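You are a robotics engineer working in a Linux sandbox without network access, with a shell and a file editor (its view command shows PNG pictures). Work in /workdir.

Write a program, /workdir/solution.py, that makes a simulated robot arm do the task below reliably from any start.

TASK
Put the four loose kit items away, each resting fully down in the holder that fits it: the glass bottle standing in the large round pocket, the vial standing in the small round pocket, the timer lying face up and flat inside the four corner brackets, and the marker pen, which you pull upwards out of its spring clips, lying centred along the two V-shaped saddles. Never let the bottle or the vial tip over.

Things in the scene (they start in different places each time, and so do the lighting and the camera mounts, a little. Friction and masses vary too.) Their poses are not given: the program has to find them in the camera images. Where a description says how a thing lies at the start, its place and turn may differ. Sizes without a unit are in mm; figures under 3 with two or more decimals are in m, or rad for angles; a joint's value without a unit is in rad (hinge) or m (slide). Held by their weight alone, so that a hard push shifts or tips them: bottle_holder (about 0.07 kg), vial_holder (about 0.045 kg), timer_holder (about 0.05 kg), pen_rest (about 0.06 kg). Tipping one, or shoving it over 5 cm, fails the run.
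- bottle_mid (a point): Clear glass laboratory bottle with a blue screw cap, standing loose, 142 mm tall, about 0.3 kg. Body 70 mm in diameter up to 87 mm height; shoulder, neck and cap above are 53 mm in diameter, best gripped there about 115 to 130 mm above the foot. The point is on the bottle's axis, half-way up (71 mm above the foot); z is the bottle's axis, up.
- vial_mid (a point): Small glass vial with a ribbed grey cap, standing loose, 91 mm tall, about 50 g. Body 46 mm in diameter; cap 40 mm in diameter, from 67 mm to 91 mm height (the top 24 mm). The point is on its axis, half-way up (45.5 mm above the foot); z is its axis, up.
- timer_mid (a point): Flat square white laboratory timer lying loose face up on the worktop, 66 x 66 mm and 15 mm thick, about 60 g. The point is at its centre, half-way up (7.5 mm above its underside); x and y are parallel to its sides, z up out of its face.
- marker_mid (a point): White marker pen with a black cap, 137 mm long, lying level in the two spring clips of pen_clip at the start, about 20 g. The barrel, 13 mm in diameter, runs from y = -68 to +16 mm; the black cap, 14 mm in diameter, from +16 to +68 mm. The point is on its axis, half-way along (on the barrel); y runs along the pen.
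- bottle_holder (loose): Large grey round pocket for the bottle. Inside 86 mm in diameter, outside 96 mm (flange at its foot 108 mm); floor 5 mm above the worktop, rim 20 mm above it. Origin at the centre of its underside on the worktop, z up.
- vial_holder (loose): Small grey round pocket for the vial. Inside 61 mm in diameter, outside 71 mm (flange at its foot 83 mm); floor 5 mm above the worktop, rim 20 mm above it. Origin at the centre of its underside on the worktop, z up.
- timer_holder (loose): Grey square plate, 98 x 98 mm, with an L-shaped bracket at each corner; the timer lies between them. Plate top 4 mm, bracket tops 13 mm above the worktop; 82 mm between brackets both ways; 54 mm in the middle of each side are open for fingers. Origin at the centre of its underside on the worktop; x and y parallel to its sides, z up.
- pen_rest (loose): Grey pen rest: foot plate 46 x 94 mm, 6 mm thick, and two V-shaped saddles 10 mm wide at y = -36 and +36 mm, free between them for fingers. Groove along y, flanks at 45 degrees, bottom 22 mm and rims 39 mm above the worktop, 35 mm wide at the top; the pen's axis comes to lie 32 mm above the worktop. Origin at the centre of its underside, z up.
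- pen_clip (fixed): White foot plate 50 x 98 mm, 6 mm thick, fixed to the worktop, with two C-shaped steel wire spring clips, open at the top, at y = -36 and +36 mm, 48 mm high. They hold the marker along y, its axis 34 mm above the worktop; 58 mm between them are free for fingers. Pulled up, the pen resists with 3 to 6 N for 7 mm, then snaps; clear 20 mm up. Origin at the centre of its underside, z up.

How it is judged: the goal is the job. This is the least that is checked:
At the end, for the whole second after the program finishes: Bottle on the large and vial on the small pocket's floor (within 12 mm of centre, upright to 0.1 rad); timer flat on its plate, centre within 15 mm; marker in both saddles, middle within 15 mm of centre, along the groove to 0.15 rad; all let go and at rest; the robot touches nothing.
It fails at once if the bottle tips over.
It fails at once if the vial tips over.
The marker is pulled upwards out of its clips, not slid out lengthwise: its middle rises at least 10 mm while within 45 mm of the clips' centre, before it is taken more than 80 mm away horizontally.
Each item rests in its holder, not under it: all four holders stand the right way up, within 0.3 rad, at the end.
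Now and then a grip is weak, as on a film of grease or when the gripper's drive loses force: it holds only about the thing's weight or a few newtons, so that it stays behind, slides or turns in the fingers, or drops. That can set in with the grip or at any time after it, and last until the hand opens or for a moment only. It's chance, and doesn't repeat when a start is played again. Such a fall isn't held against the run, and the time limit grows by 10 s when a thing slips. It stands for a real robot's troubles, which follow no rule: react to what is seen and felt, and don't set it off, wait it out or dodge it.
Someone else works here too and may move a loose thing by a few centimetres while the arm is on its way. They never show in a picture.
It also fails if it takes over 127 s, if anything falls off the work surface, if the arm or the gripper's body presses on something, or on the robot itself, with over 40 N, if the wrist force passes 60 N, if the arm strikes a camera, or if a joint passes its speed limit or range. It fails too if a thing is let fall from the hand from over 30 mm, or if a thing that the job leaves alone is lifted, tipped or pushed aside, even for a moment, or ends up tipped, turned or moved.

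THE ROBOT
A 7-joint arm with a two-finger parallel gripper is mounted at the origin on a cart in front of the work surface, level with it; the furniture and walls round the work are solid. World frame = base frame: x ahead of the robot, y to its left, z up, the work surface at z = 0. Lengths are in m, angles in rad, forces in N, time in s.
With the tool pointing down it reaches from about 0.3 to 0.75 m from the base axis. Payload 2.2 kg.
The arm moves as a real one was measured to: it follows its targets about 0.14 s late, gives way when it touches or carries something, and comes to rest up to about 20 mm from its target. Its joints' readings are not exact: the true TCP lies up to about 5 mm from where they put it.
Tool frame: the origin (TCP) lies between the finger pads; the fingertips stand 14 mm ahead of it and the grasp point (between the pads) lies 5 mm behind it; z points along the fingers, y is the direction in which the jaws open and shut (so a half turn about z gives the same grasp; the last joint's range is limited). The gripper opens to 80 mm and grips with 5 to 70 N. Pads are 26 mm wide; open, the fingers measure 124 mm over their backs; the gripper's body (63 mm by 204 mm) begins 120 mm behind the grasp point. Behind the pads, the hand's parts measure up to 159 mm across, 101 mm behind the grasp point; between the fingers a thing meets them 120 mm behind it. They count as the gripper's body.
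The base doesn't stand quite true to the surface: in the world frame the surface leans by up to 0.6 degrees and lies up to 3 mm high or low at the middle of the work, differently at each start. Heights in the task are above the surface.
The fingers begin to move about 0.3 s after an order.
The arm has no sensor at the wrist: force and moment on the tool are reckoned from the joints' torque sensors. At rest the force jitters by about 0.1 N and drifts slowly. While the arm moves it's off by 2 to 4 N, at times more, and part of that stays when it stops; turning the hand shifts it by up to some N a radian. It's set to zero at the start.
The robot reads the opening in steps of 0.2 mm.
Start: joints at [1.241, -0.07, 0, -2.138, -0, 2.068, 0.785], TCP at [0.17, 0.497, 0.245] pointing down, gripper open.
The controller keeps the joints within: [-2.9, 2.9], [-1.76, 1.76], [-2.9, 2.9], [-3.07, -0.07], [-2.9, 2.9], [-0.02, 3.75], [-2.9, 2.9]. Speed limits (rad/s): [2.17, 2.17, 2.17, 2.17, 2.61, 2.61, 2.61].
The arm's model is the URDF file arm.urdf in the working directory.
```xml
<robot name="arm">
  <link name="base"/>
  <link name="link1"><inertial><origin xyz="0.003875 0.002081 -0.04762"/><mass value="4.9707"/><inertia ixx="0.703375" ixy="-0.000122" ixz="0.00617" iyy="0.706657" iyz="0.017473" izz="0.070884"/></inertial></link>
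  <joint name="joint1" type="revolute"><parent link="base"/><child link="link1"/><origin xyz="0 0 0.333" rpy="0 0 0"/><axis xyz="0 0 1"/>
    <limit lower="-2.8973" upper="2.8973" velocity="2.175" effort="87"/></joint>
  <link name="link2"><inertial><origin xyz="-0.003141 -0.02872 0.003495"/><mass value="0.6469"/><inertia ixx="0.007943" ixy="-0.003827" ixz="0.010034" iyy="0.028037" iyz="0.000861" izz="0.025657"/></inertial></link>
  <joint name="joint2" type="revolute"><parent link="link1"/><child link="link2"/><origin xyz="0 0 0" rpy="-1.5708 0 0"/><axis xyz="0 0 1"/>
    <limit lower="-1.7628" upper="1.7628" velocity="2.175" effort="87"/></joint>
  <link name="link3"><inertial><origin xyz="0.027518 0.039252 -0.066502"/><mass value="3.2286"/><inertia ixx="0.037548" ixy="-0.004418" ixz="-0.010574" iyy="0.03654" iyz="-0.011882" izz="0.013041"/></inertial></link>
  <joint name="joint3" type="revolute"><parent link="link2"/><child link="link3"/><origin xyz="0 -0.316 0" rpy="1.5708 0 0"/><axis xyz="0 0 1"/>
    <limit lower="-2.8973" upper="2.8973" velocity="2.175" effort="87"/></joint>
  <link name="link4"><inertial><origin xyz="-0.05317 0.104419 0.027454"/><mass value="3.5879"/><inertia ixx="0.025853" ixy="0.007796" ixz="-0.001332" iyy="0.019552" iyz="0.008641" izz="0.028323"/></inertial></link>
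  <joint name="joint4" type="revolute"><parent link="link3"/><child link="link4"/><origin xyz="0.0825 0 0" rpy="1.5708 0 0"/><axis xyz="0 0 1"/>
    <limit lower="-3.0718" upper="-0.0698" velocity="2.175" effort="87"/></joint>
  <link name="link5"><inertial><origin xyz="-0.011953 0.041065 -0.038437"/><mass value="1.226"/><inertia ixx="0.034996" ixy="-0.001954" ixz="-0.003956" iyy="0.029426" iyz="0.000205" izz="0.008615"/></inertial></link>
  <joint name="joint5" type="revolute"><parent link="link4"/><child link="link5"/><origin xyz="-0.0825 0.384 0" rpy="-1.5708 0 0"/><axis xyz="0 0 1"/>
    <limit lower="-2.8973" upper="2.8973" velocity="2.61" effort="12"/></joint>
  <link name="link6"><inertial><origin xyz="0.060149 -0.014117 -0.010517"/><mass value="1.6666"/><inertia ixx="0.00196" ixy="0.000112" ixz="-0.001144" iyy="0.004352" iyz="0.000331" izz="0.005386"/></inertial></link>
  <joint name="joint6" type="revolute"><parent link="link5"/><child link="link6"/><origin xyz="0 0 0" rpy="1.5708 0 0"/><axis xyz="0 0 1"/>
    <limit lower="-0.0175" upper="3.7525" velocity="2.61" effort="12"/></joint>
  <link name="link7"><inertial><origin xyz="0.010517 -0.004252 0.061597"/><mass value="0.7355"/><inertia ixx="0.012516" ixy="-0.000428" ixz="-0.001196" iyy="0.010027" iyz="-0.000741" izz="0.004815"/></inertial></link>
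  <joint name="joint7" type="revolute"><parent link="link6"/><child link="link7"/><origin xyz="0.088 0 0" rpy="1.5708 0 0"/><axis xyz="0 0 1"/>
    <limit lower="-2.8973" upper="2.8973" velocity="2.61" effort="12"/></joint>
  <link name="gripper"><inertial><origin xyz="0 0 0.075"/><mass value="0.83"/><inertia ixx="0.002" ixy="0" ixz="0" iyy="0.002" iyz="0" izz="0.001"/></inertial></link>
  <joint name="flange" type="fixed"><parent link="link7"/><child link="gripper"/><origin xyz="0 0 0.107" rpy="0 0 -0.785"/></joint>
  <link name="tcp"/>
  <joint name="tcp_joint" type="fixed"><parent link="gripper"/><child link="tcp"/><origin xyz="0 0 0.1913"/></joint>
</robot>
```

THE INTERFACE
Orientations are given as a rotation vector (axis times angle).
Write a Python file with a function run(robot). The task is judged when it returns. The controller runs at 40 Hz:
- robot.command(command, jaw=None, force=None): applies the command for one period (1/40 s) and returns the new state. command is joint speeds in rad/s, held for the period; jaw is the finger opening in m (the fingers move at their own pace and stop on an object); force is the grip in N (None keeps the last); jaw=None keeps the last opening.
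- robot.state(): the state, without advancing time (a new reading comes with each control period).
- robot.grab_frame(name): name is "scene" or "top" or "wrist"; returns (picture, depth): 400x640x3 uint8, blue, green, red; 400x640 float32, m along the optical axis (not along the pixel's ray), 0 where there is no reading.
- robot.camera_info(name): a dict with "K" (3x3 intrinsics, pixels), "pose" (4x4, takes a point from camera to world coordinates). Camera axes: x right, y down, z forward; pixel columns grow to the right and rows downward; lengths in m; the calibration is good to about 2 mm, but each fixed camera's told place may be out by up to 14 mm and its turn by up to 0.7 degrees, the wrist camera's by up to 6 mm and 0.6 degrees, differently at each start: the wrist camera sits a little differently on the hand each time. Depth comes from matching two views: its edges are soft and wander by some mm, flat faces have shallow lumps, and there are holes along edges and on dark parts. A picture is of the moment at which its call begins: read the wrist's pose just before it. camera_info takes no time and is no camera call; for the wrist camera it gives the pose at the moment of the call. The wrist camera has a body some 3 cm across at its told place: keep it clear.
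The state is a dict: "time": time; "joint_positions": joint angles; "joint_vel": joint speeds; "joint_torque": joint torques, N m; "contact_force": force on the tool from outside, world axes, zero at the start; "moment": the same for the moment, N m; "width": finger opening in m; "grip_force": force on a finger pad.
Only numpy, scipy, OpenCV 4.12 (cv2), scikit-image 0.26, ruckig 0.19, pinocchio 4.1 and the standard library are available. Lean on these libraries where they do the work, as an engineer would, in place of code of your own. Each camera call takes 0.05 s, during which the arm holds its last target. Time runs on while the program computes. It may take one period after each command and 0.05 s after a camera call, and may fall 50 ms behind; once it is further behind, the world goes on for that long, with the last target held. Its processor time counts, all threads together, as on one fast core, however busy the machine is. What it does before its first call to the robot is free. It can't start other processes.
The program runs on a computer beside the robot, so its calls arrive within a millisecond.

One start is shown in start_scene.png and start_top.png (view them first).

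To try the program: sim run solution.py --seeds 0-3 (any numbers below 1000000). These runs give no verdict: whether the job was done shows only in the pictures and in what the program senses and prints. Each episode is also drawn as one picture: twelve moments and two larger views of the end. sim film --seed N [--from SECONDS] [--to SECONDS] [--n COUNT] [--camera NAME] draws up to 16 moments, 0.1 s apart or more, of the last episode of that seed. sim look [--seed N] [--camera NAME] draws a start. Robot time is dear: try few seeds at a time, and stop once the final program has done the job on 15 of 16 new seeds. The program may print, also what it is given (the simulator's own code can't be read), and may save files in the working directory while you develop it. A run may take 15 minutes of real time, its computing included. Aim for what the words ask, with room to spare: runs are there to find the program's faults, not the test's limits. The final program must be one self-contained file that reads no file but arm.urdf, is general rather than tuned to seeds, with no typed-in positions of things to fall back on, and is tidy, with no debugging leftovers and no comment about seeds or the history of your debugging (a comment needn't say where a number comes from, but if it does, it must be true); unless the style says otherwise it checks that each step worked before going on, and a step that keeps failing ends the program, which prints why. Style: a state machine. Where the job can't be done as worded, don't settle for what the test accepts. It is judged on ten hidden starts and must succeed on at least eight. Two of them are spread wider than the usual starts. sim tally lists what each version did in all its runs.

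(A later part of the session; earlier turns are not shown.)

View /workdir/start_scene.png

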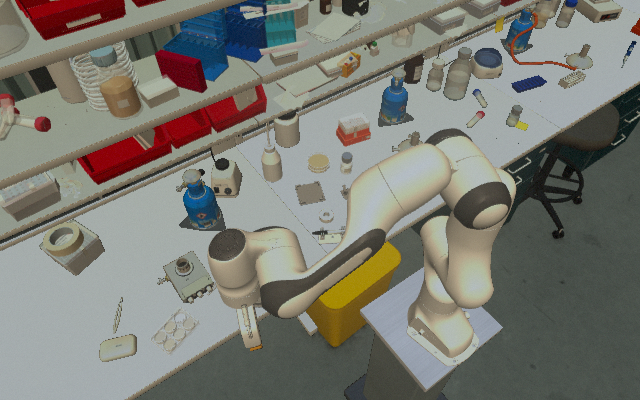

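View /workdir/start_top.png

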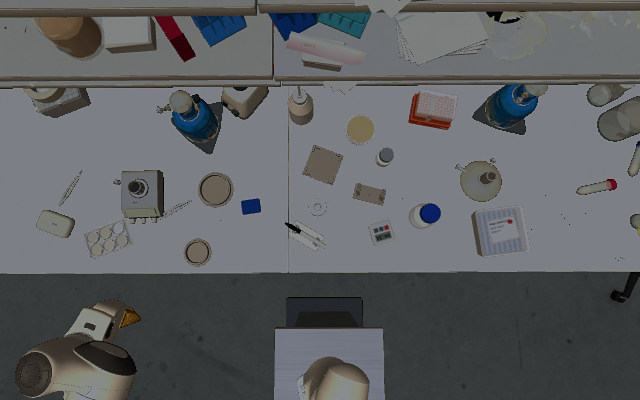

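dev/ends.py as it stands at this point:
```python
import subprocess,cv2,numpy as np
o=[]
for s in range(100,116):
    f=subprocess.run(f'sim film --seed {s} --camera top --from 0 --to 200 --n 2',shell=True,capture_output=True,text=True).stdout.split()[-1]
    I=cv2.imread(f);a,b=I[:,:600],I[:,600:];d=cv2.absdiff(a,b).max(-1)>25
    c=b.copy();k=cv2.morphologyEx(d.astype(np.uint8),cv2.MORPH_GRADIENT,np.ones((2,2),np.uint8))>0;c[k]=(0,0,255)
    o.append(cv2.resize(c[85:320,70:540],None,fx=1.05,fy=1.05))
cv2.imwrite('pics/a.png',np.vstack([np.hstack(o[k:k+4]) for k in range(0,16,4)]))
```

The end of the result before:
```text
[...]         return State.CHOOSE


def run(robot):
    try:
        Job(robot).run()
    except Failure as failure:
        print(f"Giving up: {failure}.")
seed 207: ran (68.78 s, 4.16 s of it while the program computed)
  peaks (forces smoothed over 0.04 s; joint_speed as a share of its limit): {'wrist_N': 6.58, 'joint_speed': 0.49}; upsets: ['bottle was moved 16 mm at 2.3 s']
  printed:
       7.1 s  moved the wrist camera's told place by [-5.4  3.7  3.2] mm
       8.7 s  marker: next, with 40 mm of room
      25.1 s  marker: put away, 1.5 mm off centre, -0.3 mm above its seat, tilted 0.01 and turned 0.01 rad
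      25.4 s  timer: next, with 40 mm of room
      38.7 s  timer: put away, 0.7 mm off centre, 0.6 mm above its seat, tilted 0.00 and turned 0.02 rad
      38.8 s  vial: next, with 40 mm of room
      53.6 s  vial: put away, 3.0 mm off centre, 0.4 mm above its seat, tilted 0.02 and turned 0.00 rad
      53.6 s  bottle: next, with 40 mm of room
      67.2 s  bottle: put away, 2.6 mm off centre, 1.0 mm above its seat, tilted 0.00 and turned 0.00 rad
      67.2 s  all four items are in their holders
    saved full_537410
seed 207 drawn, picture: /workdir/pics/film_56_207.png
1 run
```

```bash
cd /workdir; md5sum solution.py; rm dev/final.log; for r in 300-303 304-307; do sim run solution.py --seeds $r | tee -a dev/final.log | grep -v "next, with [2-4]\|drawn\|told\|printed\|put away"; done
```

```text
02170f0ccb506e27e68ac9fe319178ae  solution.py
seed 300: ran (71.22 s, 4.92 s of it while the program computed)
  peaks (forces smoothed over 0.04 s; joint_speed as a share of its limit): {'wrist_N': 7.23, 'joint_speed': 0.78}; upsets: ['bottle was moved 15 mm at 10.9 s']
      15.0 s  marker: slid -0 mm and turned 0.00 rad in a grip of 12 N, and stayed behind
      16.8 s  marker: to be taken again: away from its holder
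      17.0 s  bottle has been moved by 14 mm
      69.9 s  all four items are in their holders
seed 301: ran (69.96 s, 4.31 s of it while the program computed)
  peaks (forces smoothed over 0.04 s; joint_speed as a share of its limit): {'wrist_N': 6.75, 'joint_speed': 0.63}; upsets: ['bottle was moved 23 mm at 11.1 s']
       8.9 s  marker: next, with 19 mm of room
      15.9 s  bottle has been moved by 19 mm
      56.8 s  bottle: slid 11 mm and turned -0.02 rad in a grip of 23 N
      58.5 s  bottle: to be taken again: away from its holder
      68.7 s  all four items are in their holders
seed 302: ran (72.99 s, 4.49 s of it while the program computed)
  peaks (forces smoothed over 0.04 s; joint_speed as a share of its limit): {'wrist_N': 6.7, 'joint_speed': 0.75}; upsets: ['bottle was moved 35 mm at 5.3 s']
      31.7 s  timer: the jaws closed to 64 mm with 11 N
      71.7 s  all four items are in their holders
seed 303: ran (68.24 s, 4.42 s of it while the program computed)
  peaks (forces smoothed over 0.04 s; joint_speed as a share of its limit): {'wrist_N': 8.34, 'joint_speed': 0.66}
      66.9 s  all four items are in their holders
4 run
seed 304: ran (75.92 s, 4.39 s of it while the program computed)
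  peaks (forces smoothed over 0.04 s; joint_speed as a share of its limit): {'wrist_N': 8.91, 'joint_speed': 0.63}
      31.2 s  timer: slid 0 mm and turned 0.00 rad in a grip of 10 N
      34.7 s  timer: to be taken again: away from its holder
      74.6 s  all four items are in their holders
seed 305: ran (70.14 s, 4.34 s of it while the program computed)
  peaks (forces smoothed over 0.04 s; joint_speed as a share of its limit): {'wrist_N': 7.19, 'joint_speed': 0.61}; upsets: ['bottle was moved 32 mm at 2.5 s']
      41.8 s  vial: the jaws closed to 39 mm with 2 N
      68.8 s  all four items are in their holders
seed 306: ran (78.88 s, 4.28 s of it while the program computed)
  peaks (forces smoothed over 0.04 s; joint_speed as a share of its limit): {'wrist_N': 7.28, 'joint_speed': 0.61}; upsets: ['bottle was moved 31 mm at 5.3 s']
      29.3 s  timer: slid -0 mm and turned 0.00 rad in a grip of 12 N
      30.8 s  timer: to be taken again: away from its holder
      61.2 s  bottle: slid 12 mm and turned -0.03 rad in a grip of 20 N
      62.9 s  bottle: to be taken again: away from its holder
      77.6 s  all four items are in their holders
seed 307: ran (78.99 s, 4.19 s of it while the program computed)
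  peaks (forces smoothed over 0.04 s; joint_speed as a share of its limit): {'wrist_N': 6.99, 'joint_speed': 0.58}
      29.6 s  vial: slid 0 mm and turned -0.01 rad in a grip of 4 N
      31.4 s  vial: to be taken again: away from its holder
      36.6 s  vial: the jaws closed to 37 mm with 7 N
      77.7 s  all four items are in their holders
4 run
```

```bash
cd /workdir; for r in 308-311 312-315; do sim run solution.py --seeds $r | tee -a dev/final.log | grep -v "next, with [2-4]\|drawn\|told\|printed\|put away"; done; for i in marker timer vial bottle; do grep "$i: put away" dev/final.log | awk -v i=$i '{if($6>m)m=$6;n++}END{print i,n,"max off",m}'; done; sed -i 's/range(100,116)/range(300,316)/' dev/ends.py; python dev/ends.py; sim film --seed 306 --from 60.6 --to 62.8 --n 8 --camera wrist; cp $(ls -t pics/part_* | head -1) pics/b.png; python -c "
import cv2,glob,numpy as np
o=[cv2.resize(cv2.imread(glob.glob(f'pics/film_*_{s}.png')[0])[675:,:600],(480,360)) for s in range(300,316)]
cv2.imwrite('pics/c.png',np.vstack([np.hstack(o[k:k+4]) for k in range(0,16,4)]))"; sim tally solution.py | tail -12; md5sum solution.py
```

View /workdir/pics/a.png

View /workdir/pics/b.png

View /workdir/pics/c.png

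```text
seed 308: ran (71.68 s, 4.7 s of it while the program computed)
  peaks (forces smoothed over 0.04 s; joint_speed as a share of its limit): {'wrist_N': 6.96, 'joint_speed': 0.7}; upsets: ['bottle was moved 21 mm at 5.0 s']
      70.4 s  all four items are in their holders
seed 309: ran (65.17 s, 4.59 s of it while the program computed)
  peaks (forces smoothed over 0.04 s; joint_speed as a share of its limit): {'wrist_N': 6.59, 'joint_speed': 0.57}
      19.4 s  marker: the grip faltered, but it has not moved
      63.9 s  all four items are in their holders
seed 310: ran (69.12 s, 4.29 s of it while the program computed)
  peaks (forces smoothed over 0.04 s; joint_speed as a share of its limit): {'wrist_N': 9.5, 'joint_speed': 0.67}
      67.8 s  all four items are in their holders
seed 311: ran (73.88 s, 4.55 s of it while the program computed)
  peaks (forces smoothed over 0.04 s; joint_speed as a share of its limit): {'wrist_N': 6.75, 'joint_speed': 0.61}
      30.2 s  vial: the grip faltered, but it has not moved
      56.1 s  marker: next, with 5 mm of room
      72.6 s  all four items are in their holders
4 run
seed 312: ran (76.99 s, 4.32 s of it while the program computed)
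  peaks (forces smoothed over 0.04 s; joint_speed as a share of its limit): {'wrist_N': 7.66, 'joint_speed': 0.61}; upsets: ['bottle was moved 31 mm at 10.7 s']
      15.8 s  bottle has been moved by 34 mm
      61.5 s  bottle: the jaws closed to 52 mm with 6 N
      75.7 s  all four items are in their holders
seed 313: ran (70.68 s, 4.8 s of it while the program computed)
  peaks (forces smoothed over 0.04 s; joint_speed as a share of its limit): {'wrist_N': 7.56, 'joint_speed': 0.7}; upsets: ['bottle was moved 16 mm at 4.1 s']
      69.4 s  all four items are in their holders
seed 314: ran (75.61 s, 4.41 s of it while the program computed)
  peaks (forces smoothed over 0.04 s; joint_speed as a share of its limit): {'wrist_N': 7.39, 'joint_speed': 0.64}; upsets: ['bottle was moved 18 mm at 18.6 s']
      27.4 s  bottle has been moved by 22 mm
      74.3 s  all four items are in their holders
seed 315: ran (69.58 s, 4.5 s of it while the program computed)
  peaks (forces smoothed over 0.04 s; joint_speed as a share of its limit): {'wrist_N': 6.51, 'joint_speed': 0.61}
      68.3 s  all four items are in their holders
4 run
marker 16 max off 2.6
timer 16 max off 1.6
vial 16 max off 3.9
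bottle 16 max off 1.9
picture: /workdir/pics/part_44_306.png
version 3, dev/probe2.py: 1 runs, on seeds 2; peak wrist force 39 N, highest fall 1 mm
version 4, dev/rec_survey.py: 4 runs, on seeds 3-6; peak wrist force 6 N, highest fall 0 mm
version 5, dev/rec.py: 4 runs, on seeds 3-6; peak wrist force 12 N, highest fall 0 mm
version 6, dev/rec.py: 4 runs, on seeds 6-9; peak wrist force 7 N, highest fall 0 mm
version 7, dev/rec.py: 4 runs, on seeds 8,10-12; peak wrist force 9 N, highest fall 0 mm
version 8, dev/rec_drop.py: 3 runs, on seeds 13-15; peak wrist force 7 N, highest fall 1259 mm
version 9, dev/rec_drop.py: 3 runs, on seeds 13-15; peak wrist force 8 N, highest fall 59 mm
version 10, dev/rec_drop.py: 3 runs, on seeds 13-14,16; peak wrist force 11 N, highest fall 10 mm
version 11, solution.py: 16 runs, on seeds 100-115; peak wrist force 9 N, highest fall 0 mm
version 12, dev/rec.py: 3 runs, on seeds 8,115,207; peak wrist force 7 N, highest fall 0 mm
version 13, solution.py: 8 runs, on seeds 200-207; peak wrist force 9 N, highest fall 0 mm
version 14, solution.py as it stands: 16 runs, on seeds 300-315; peak wrist force 10 N, highest fall 0 mm
02170f0ccb506e27e68ac9fe319178ae  solution.py
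```

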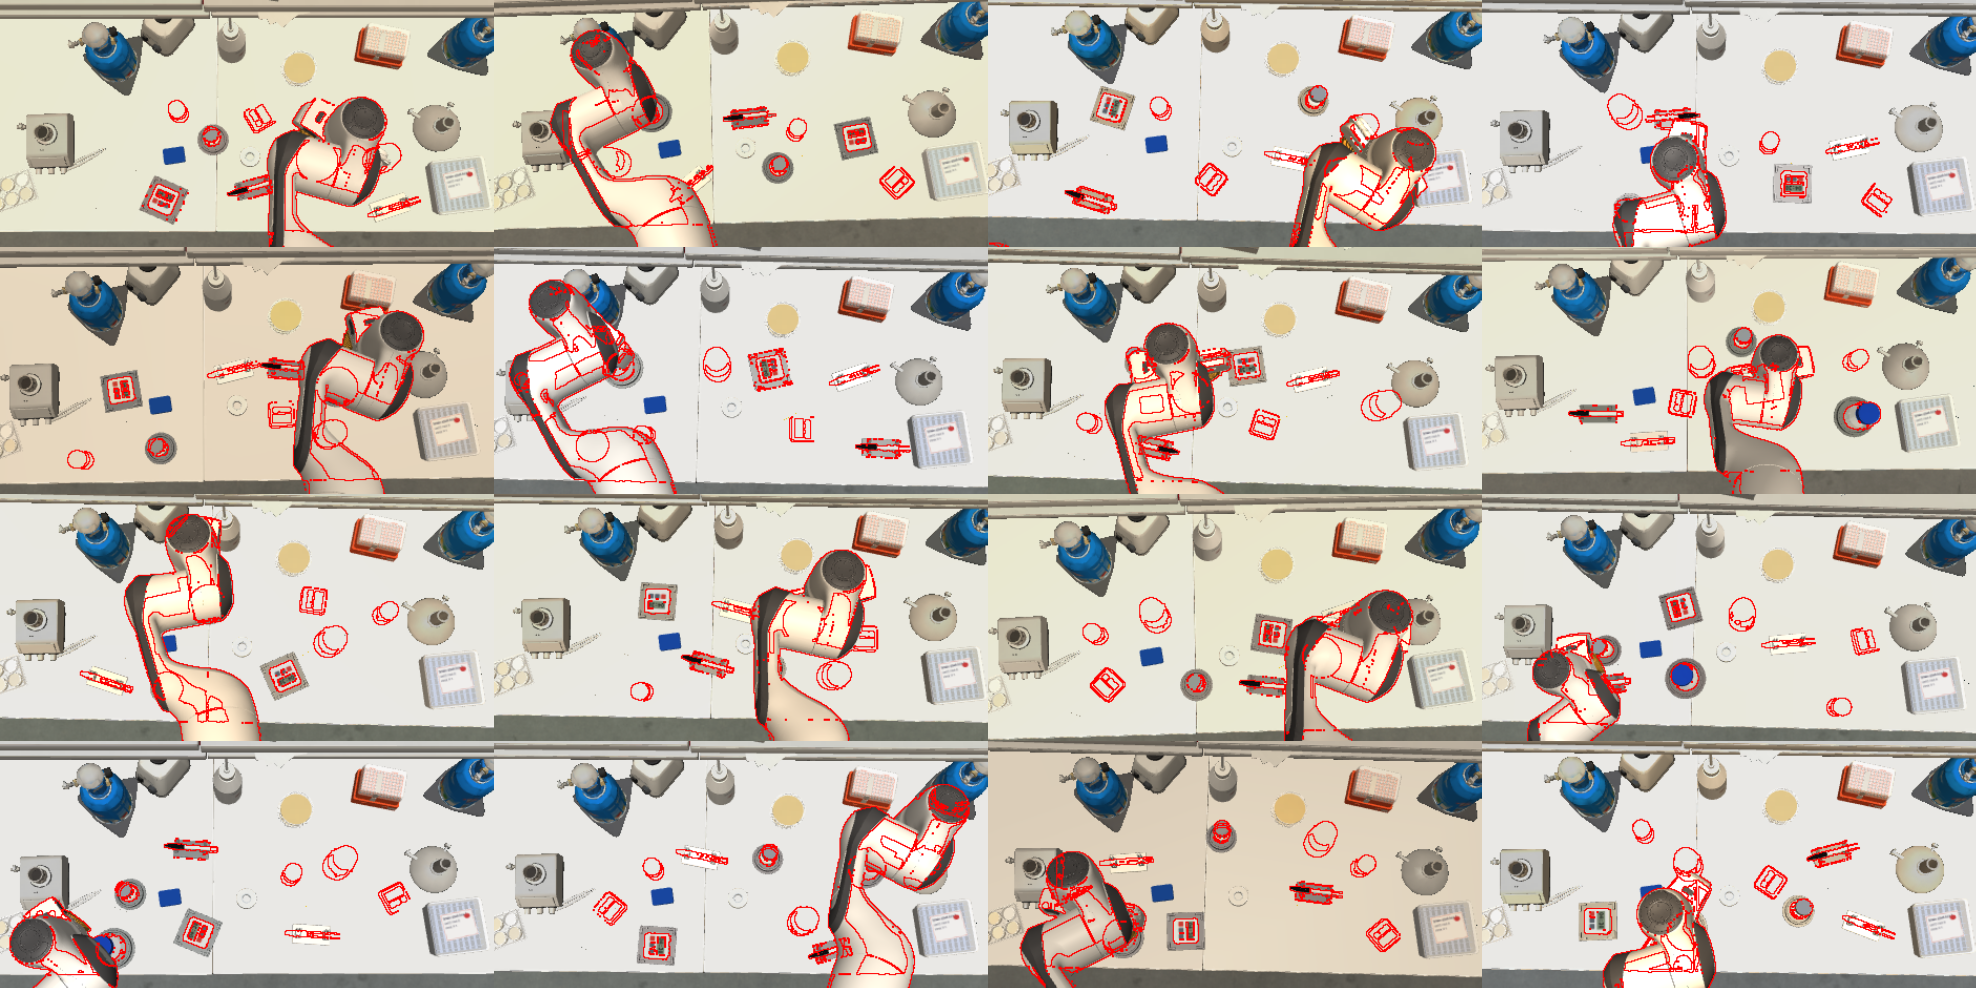

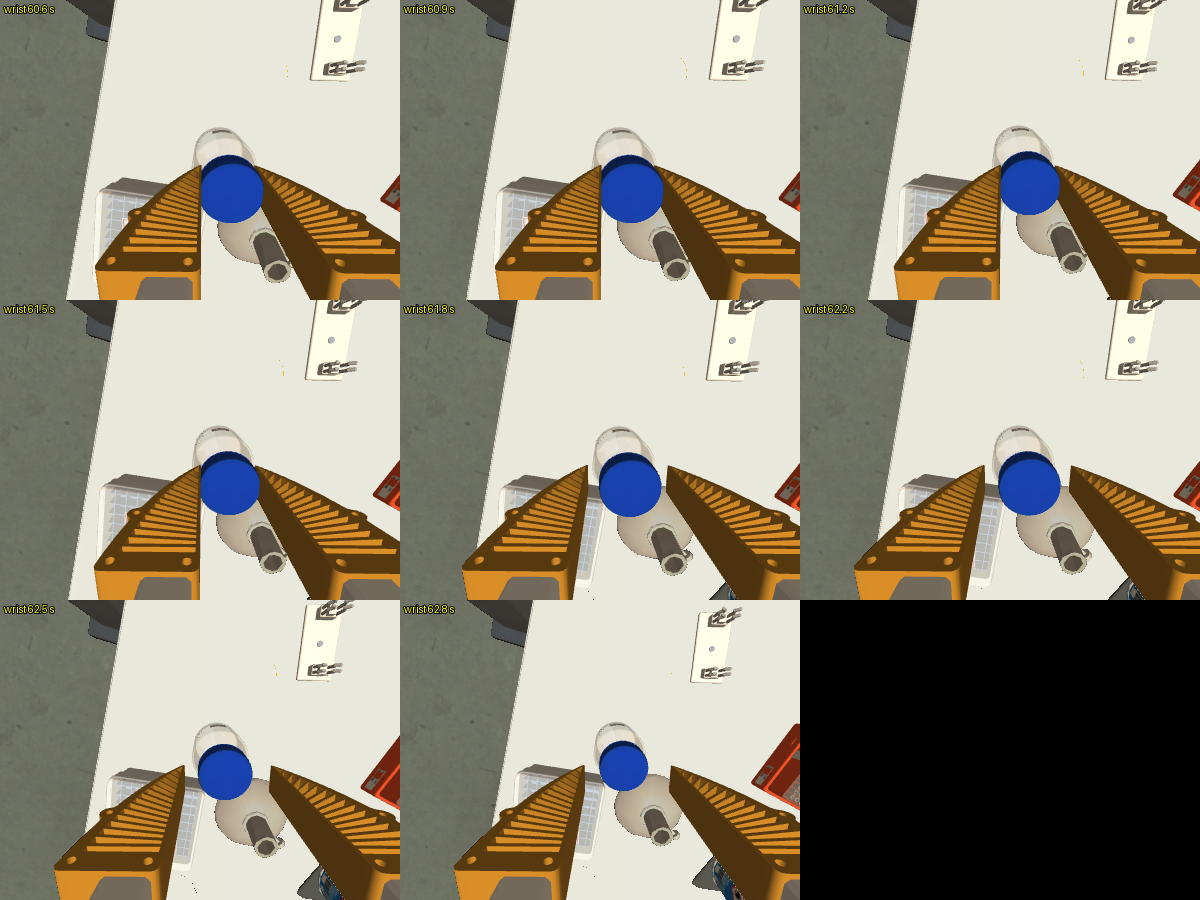

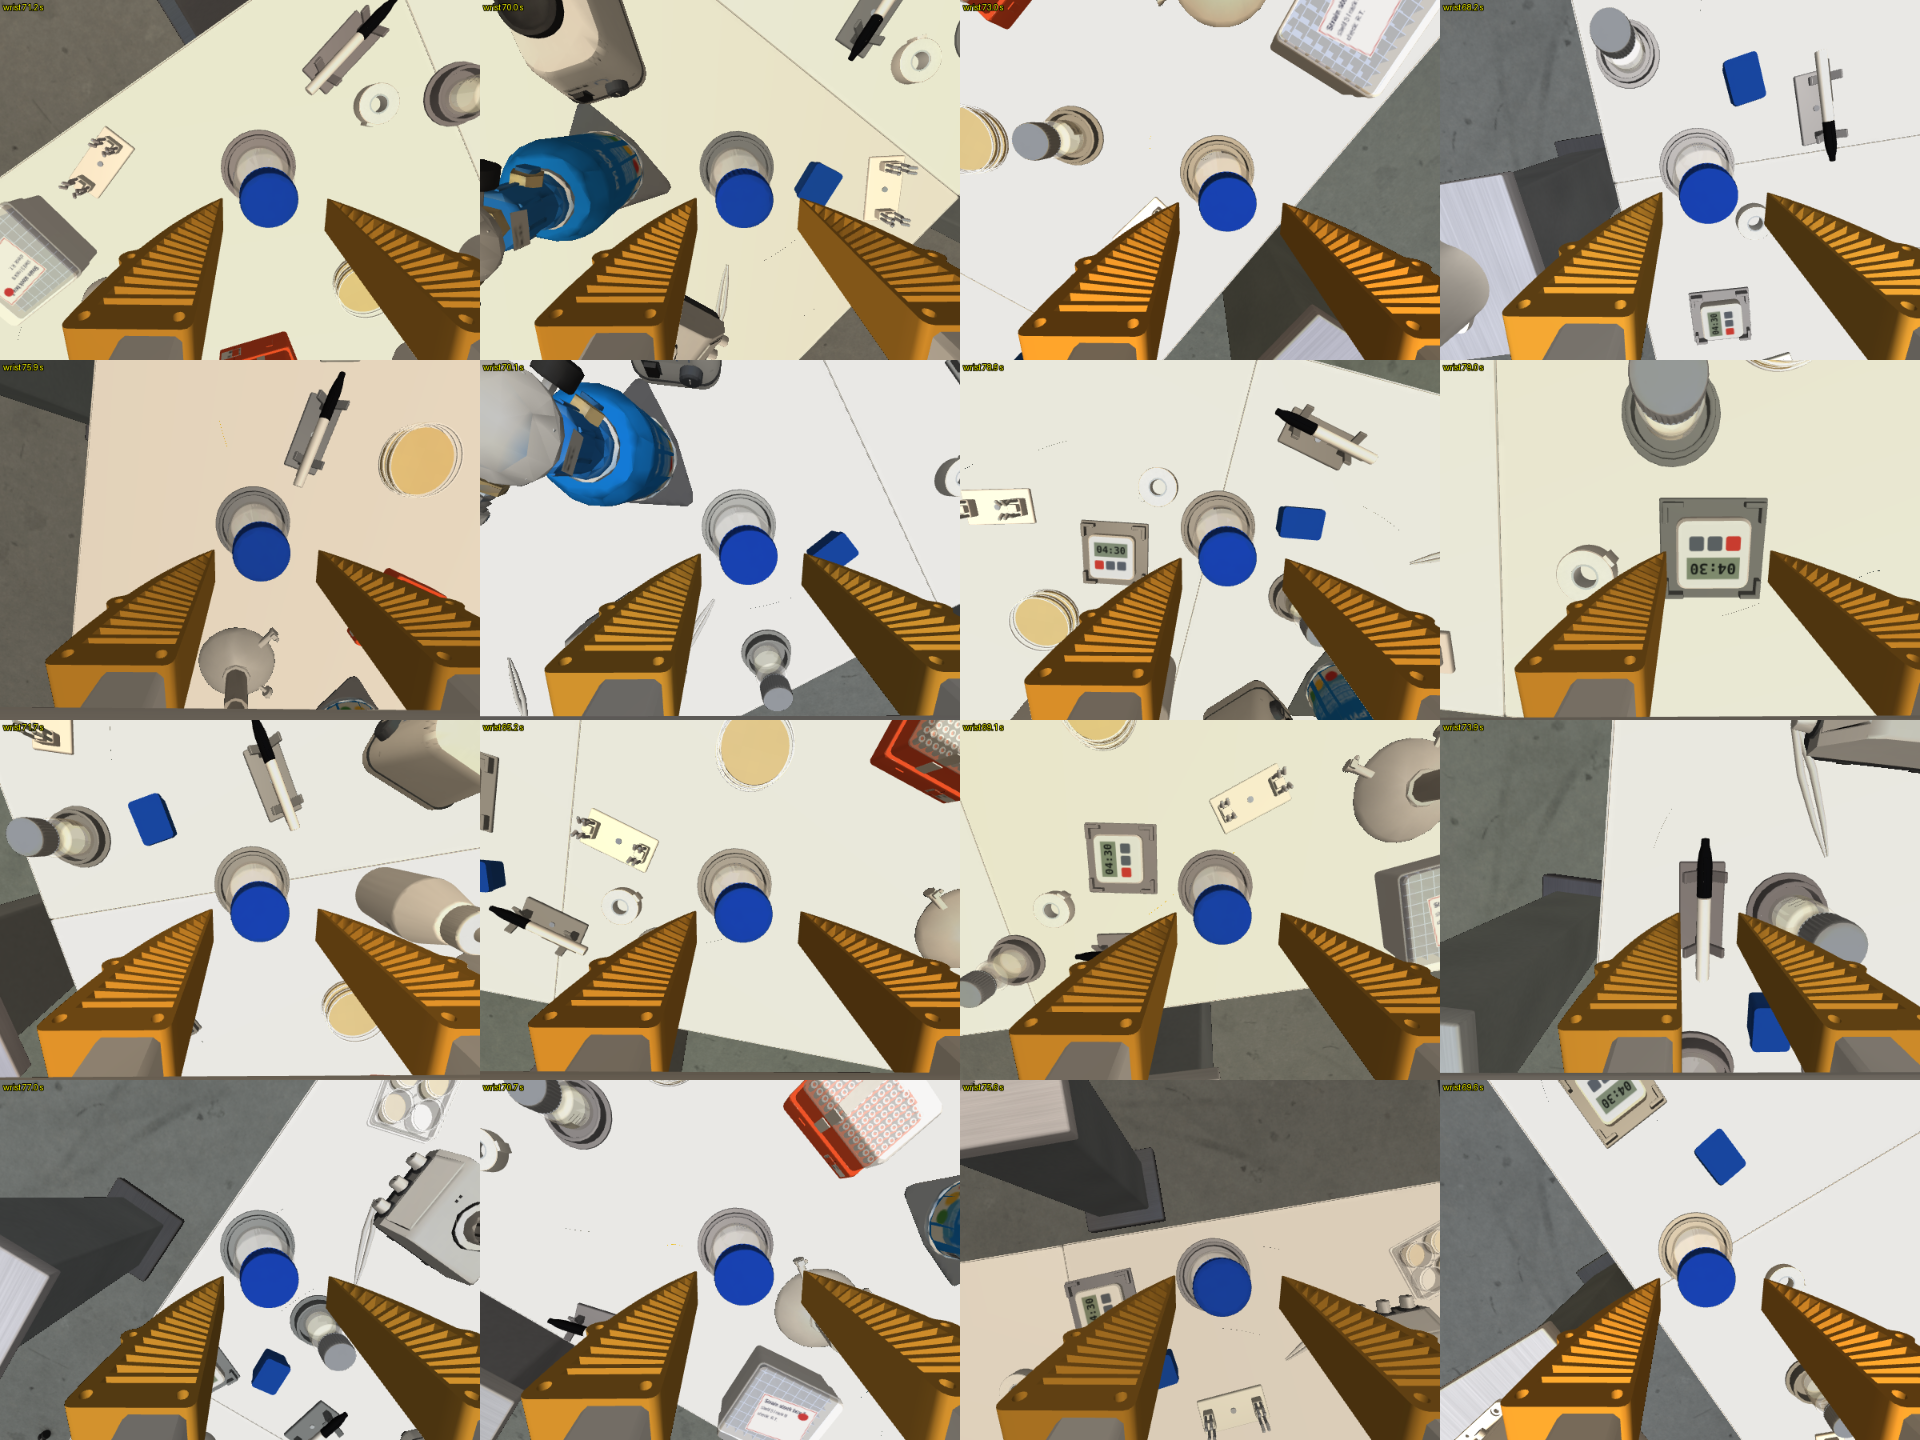

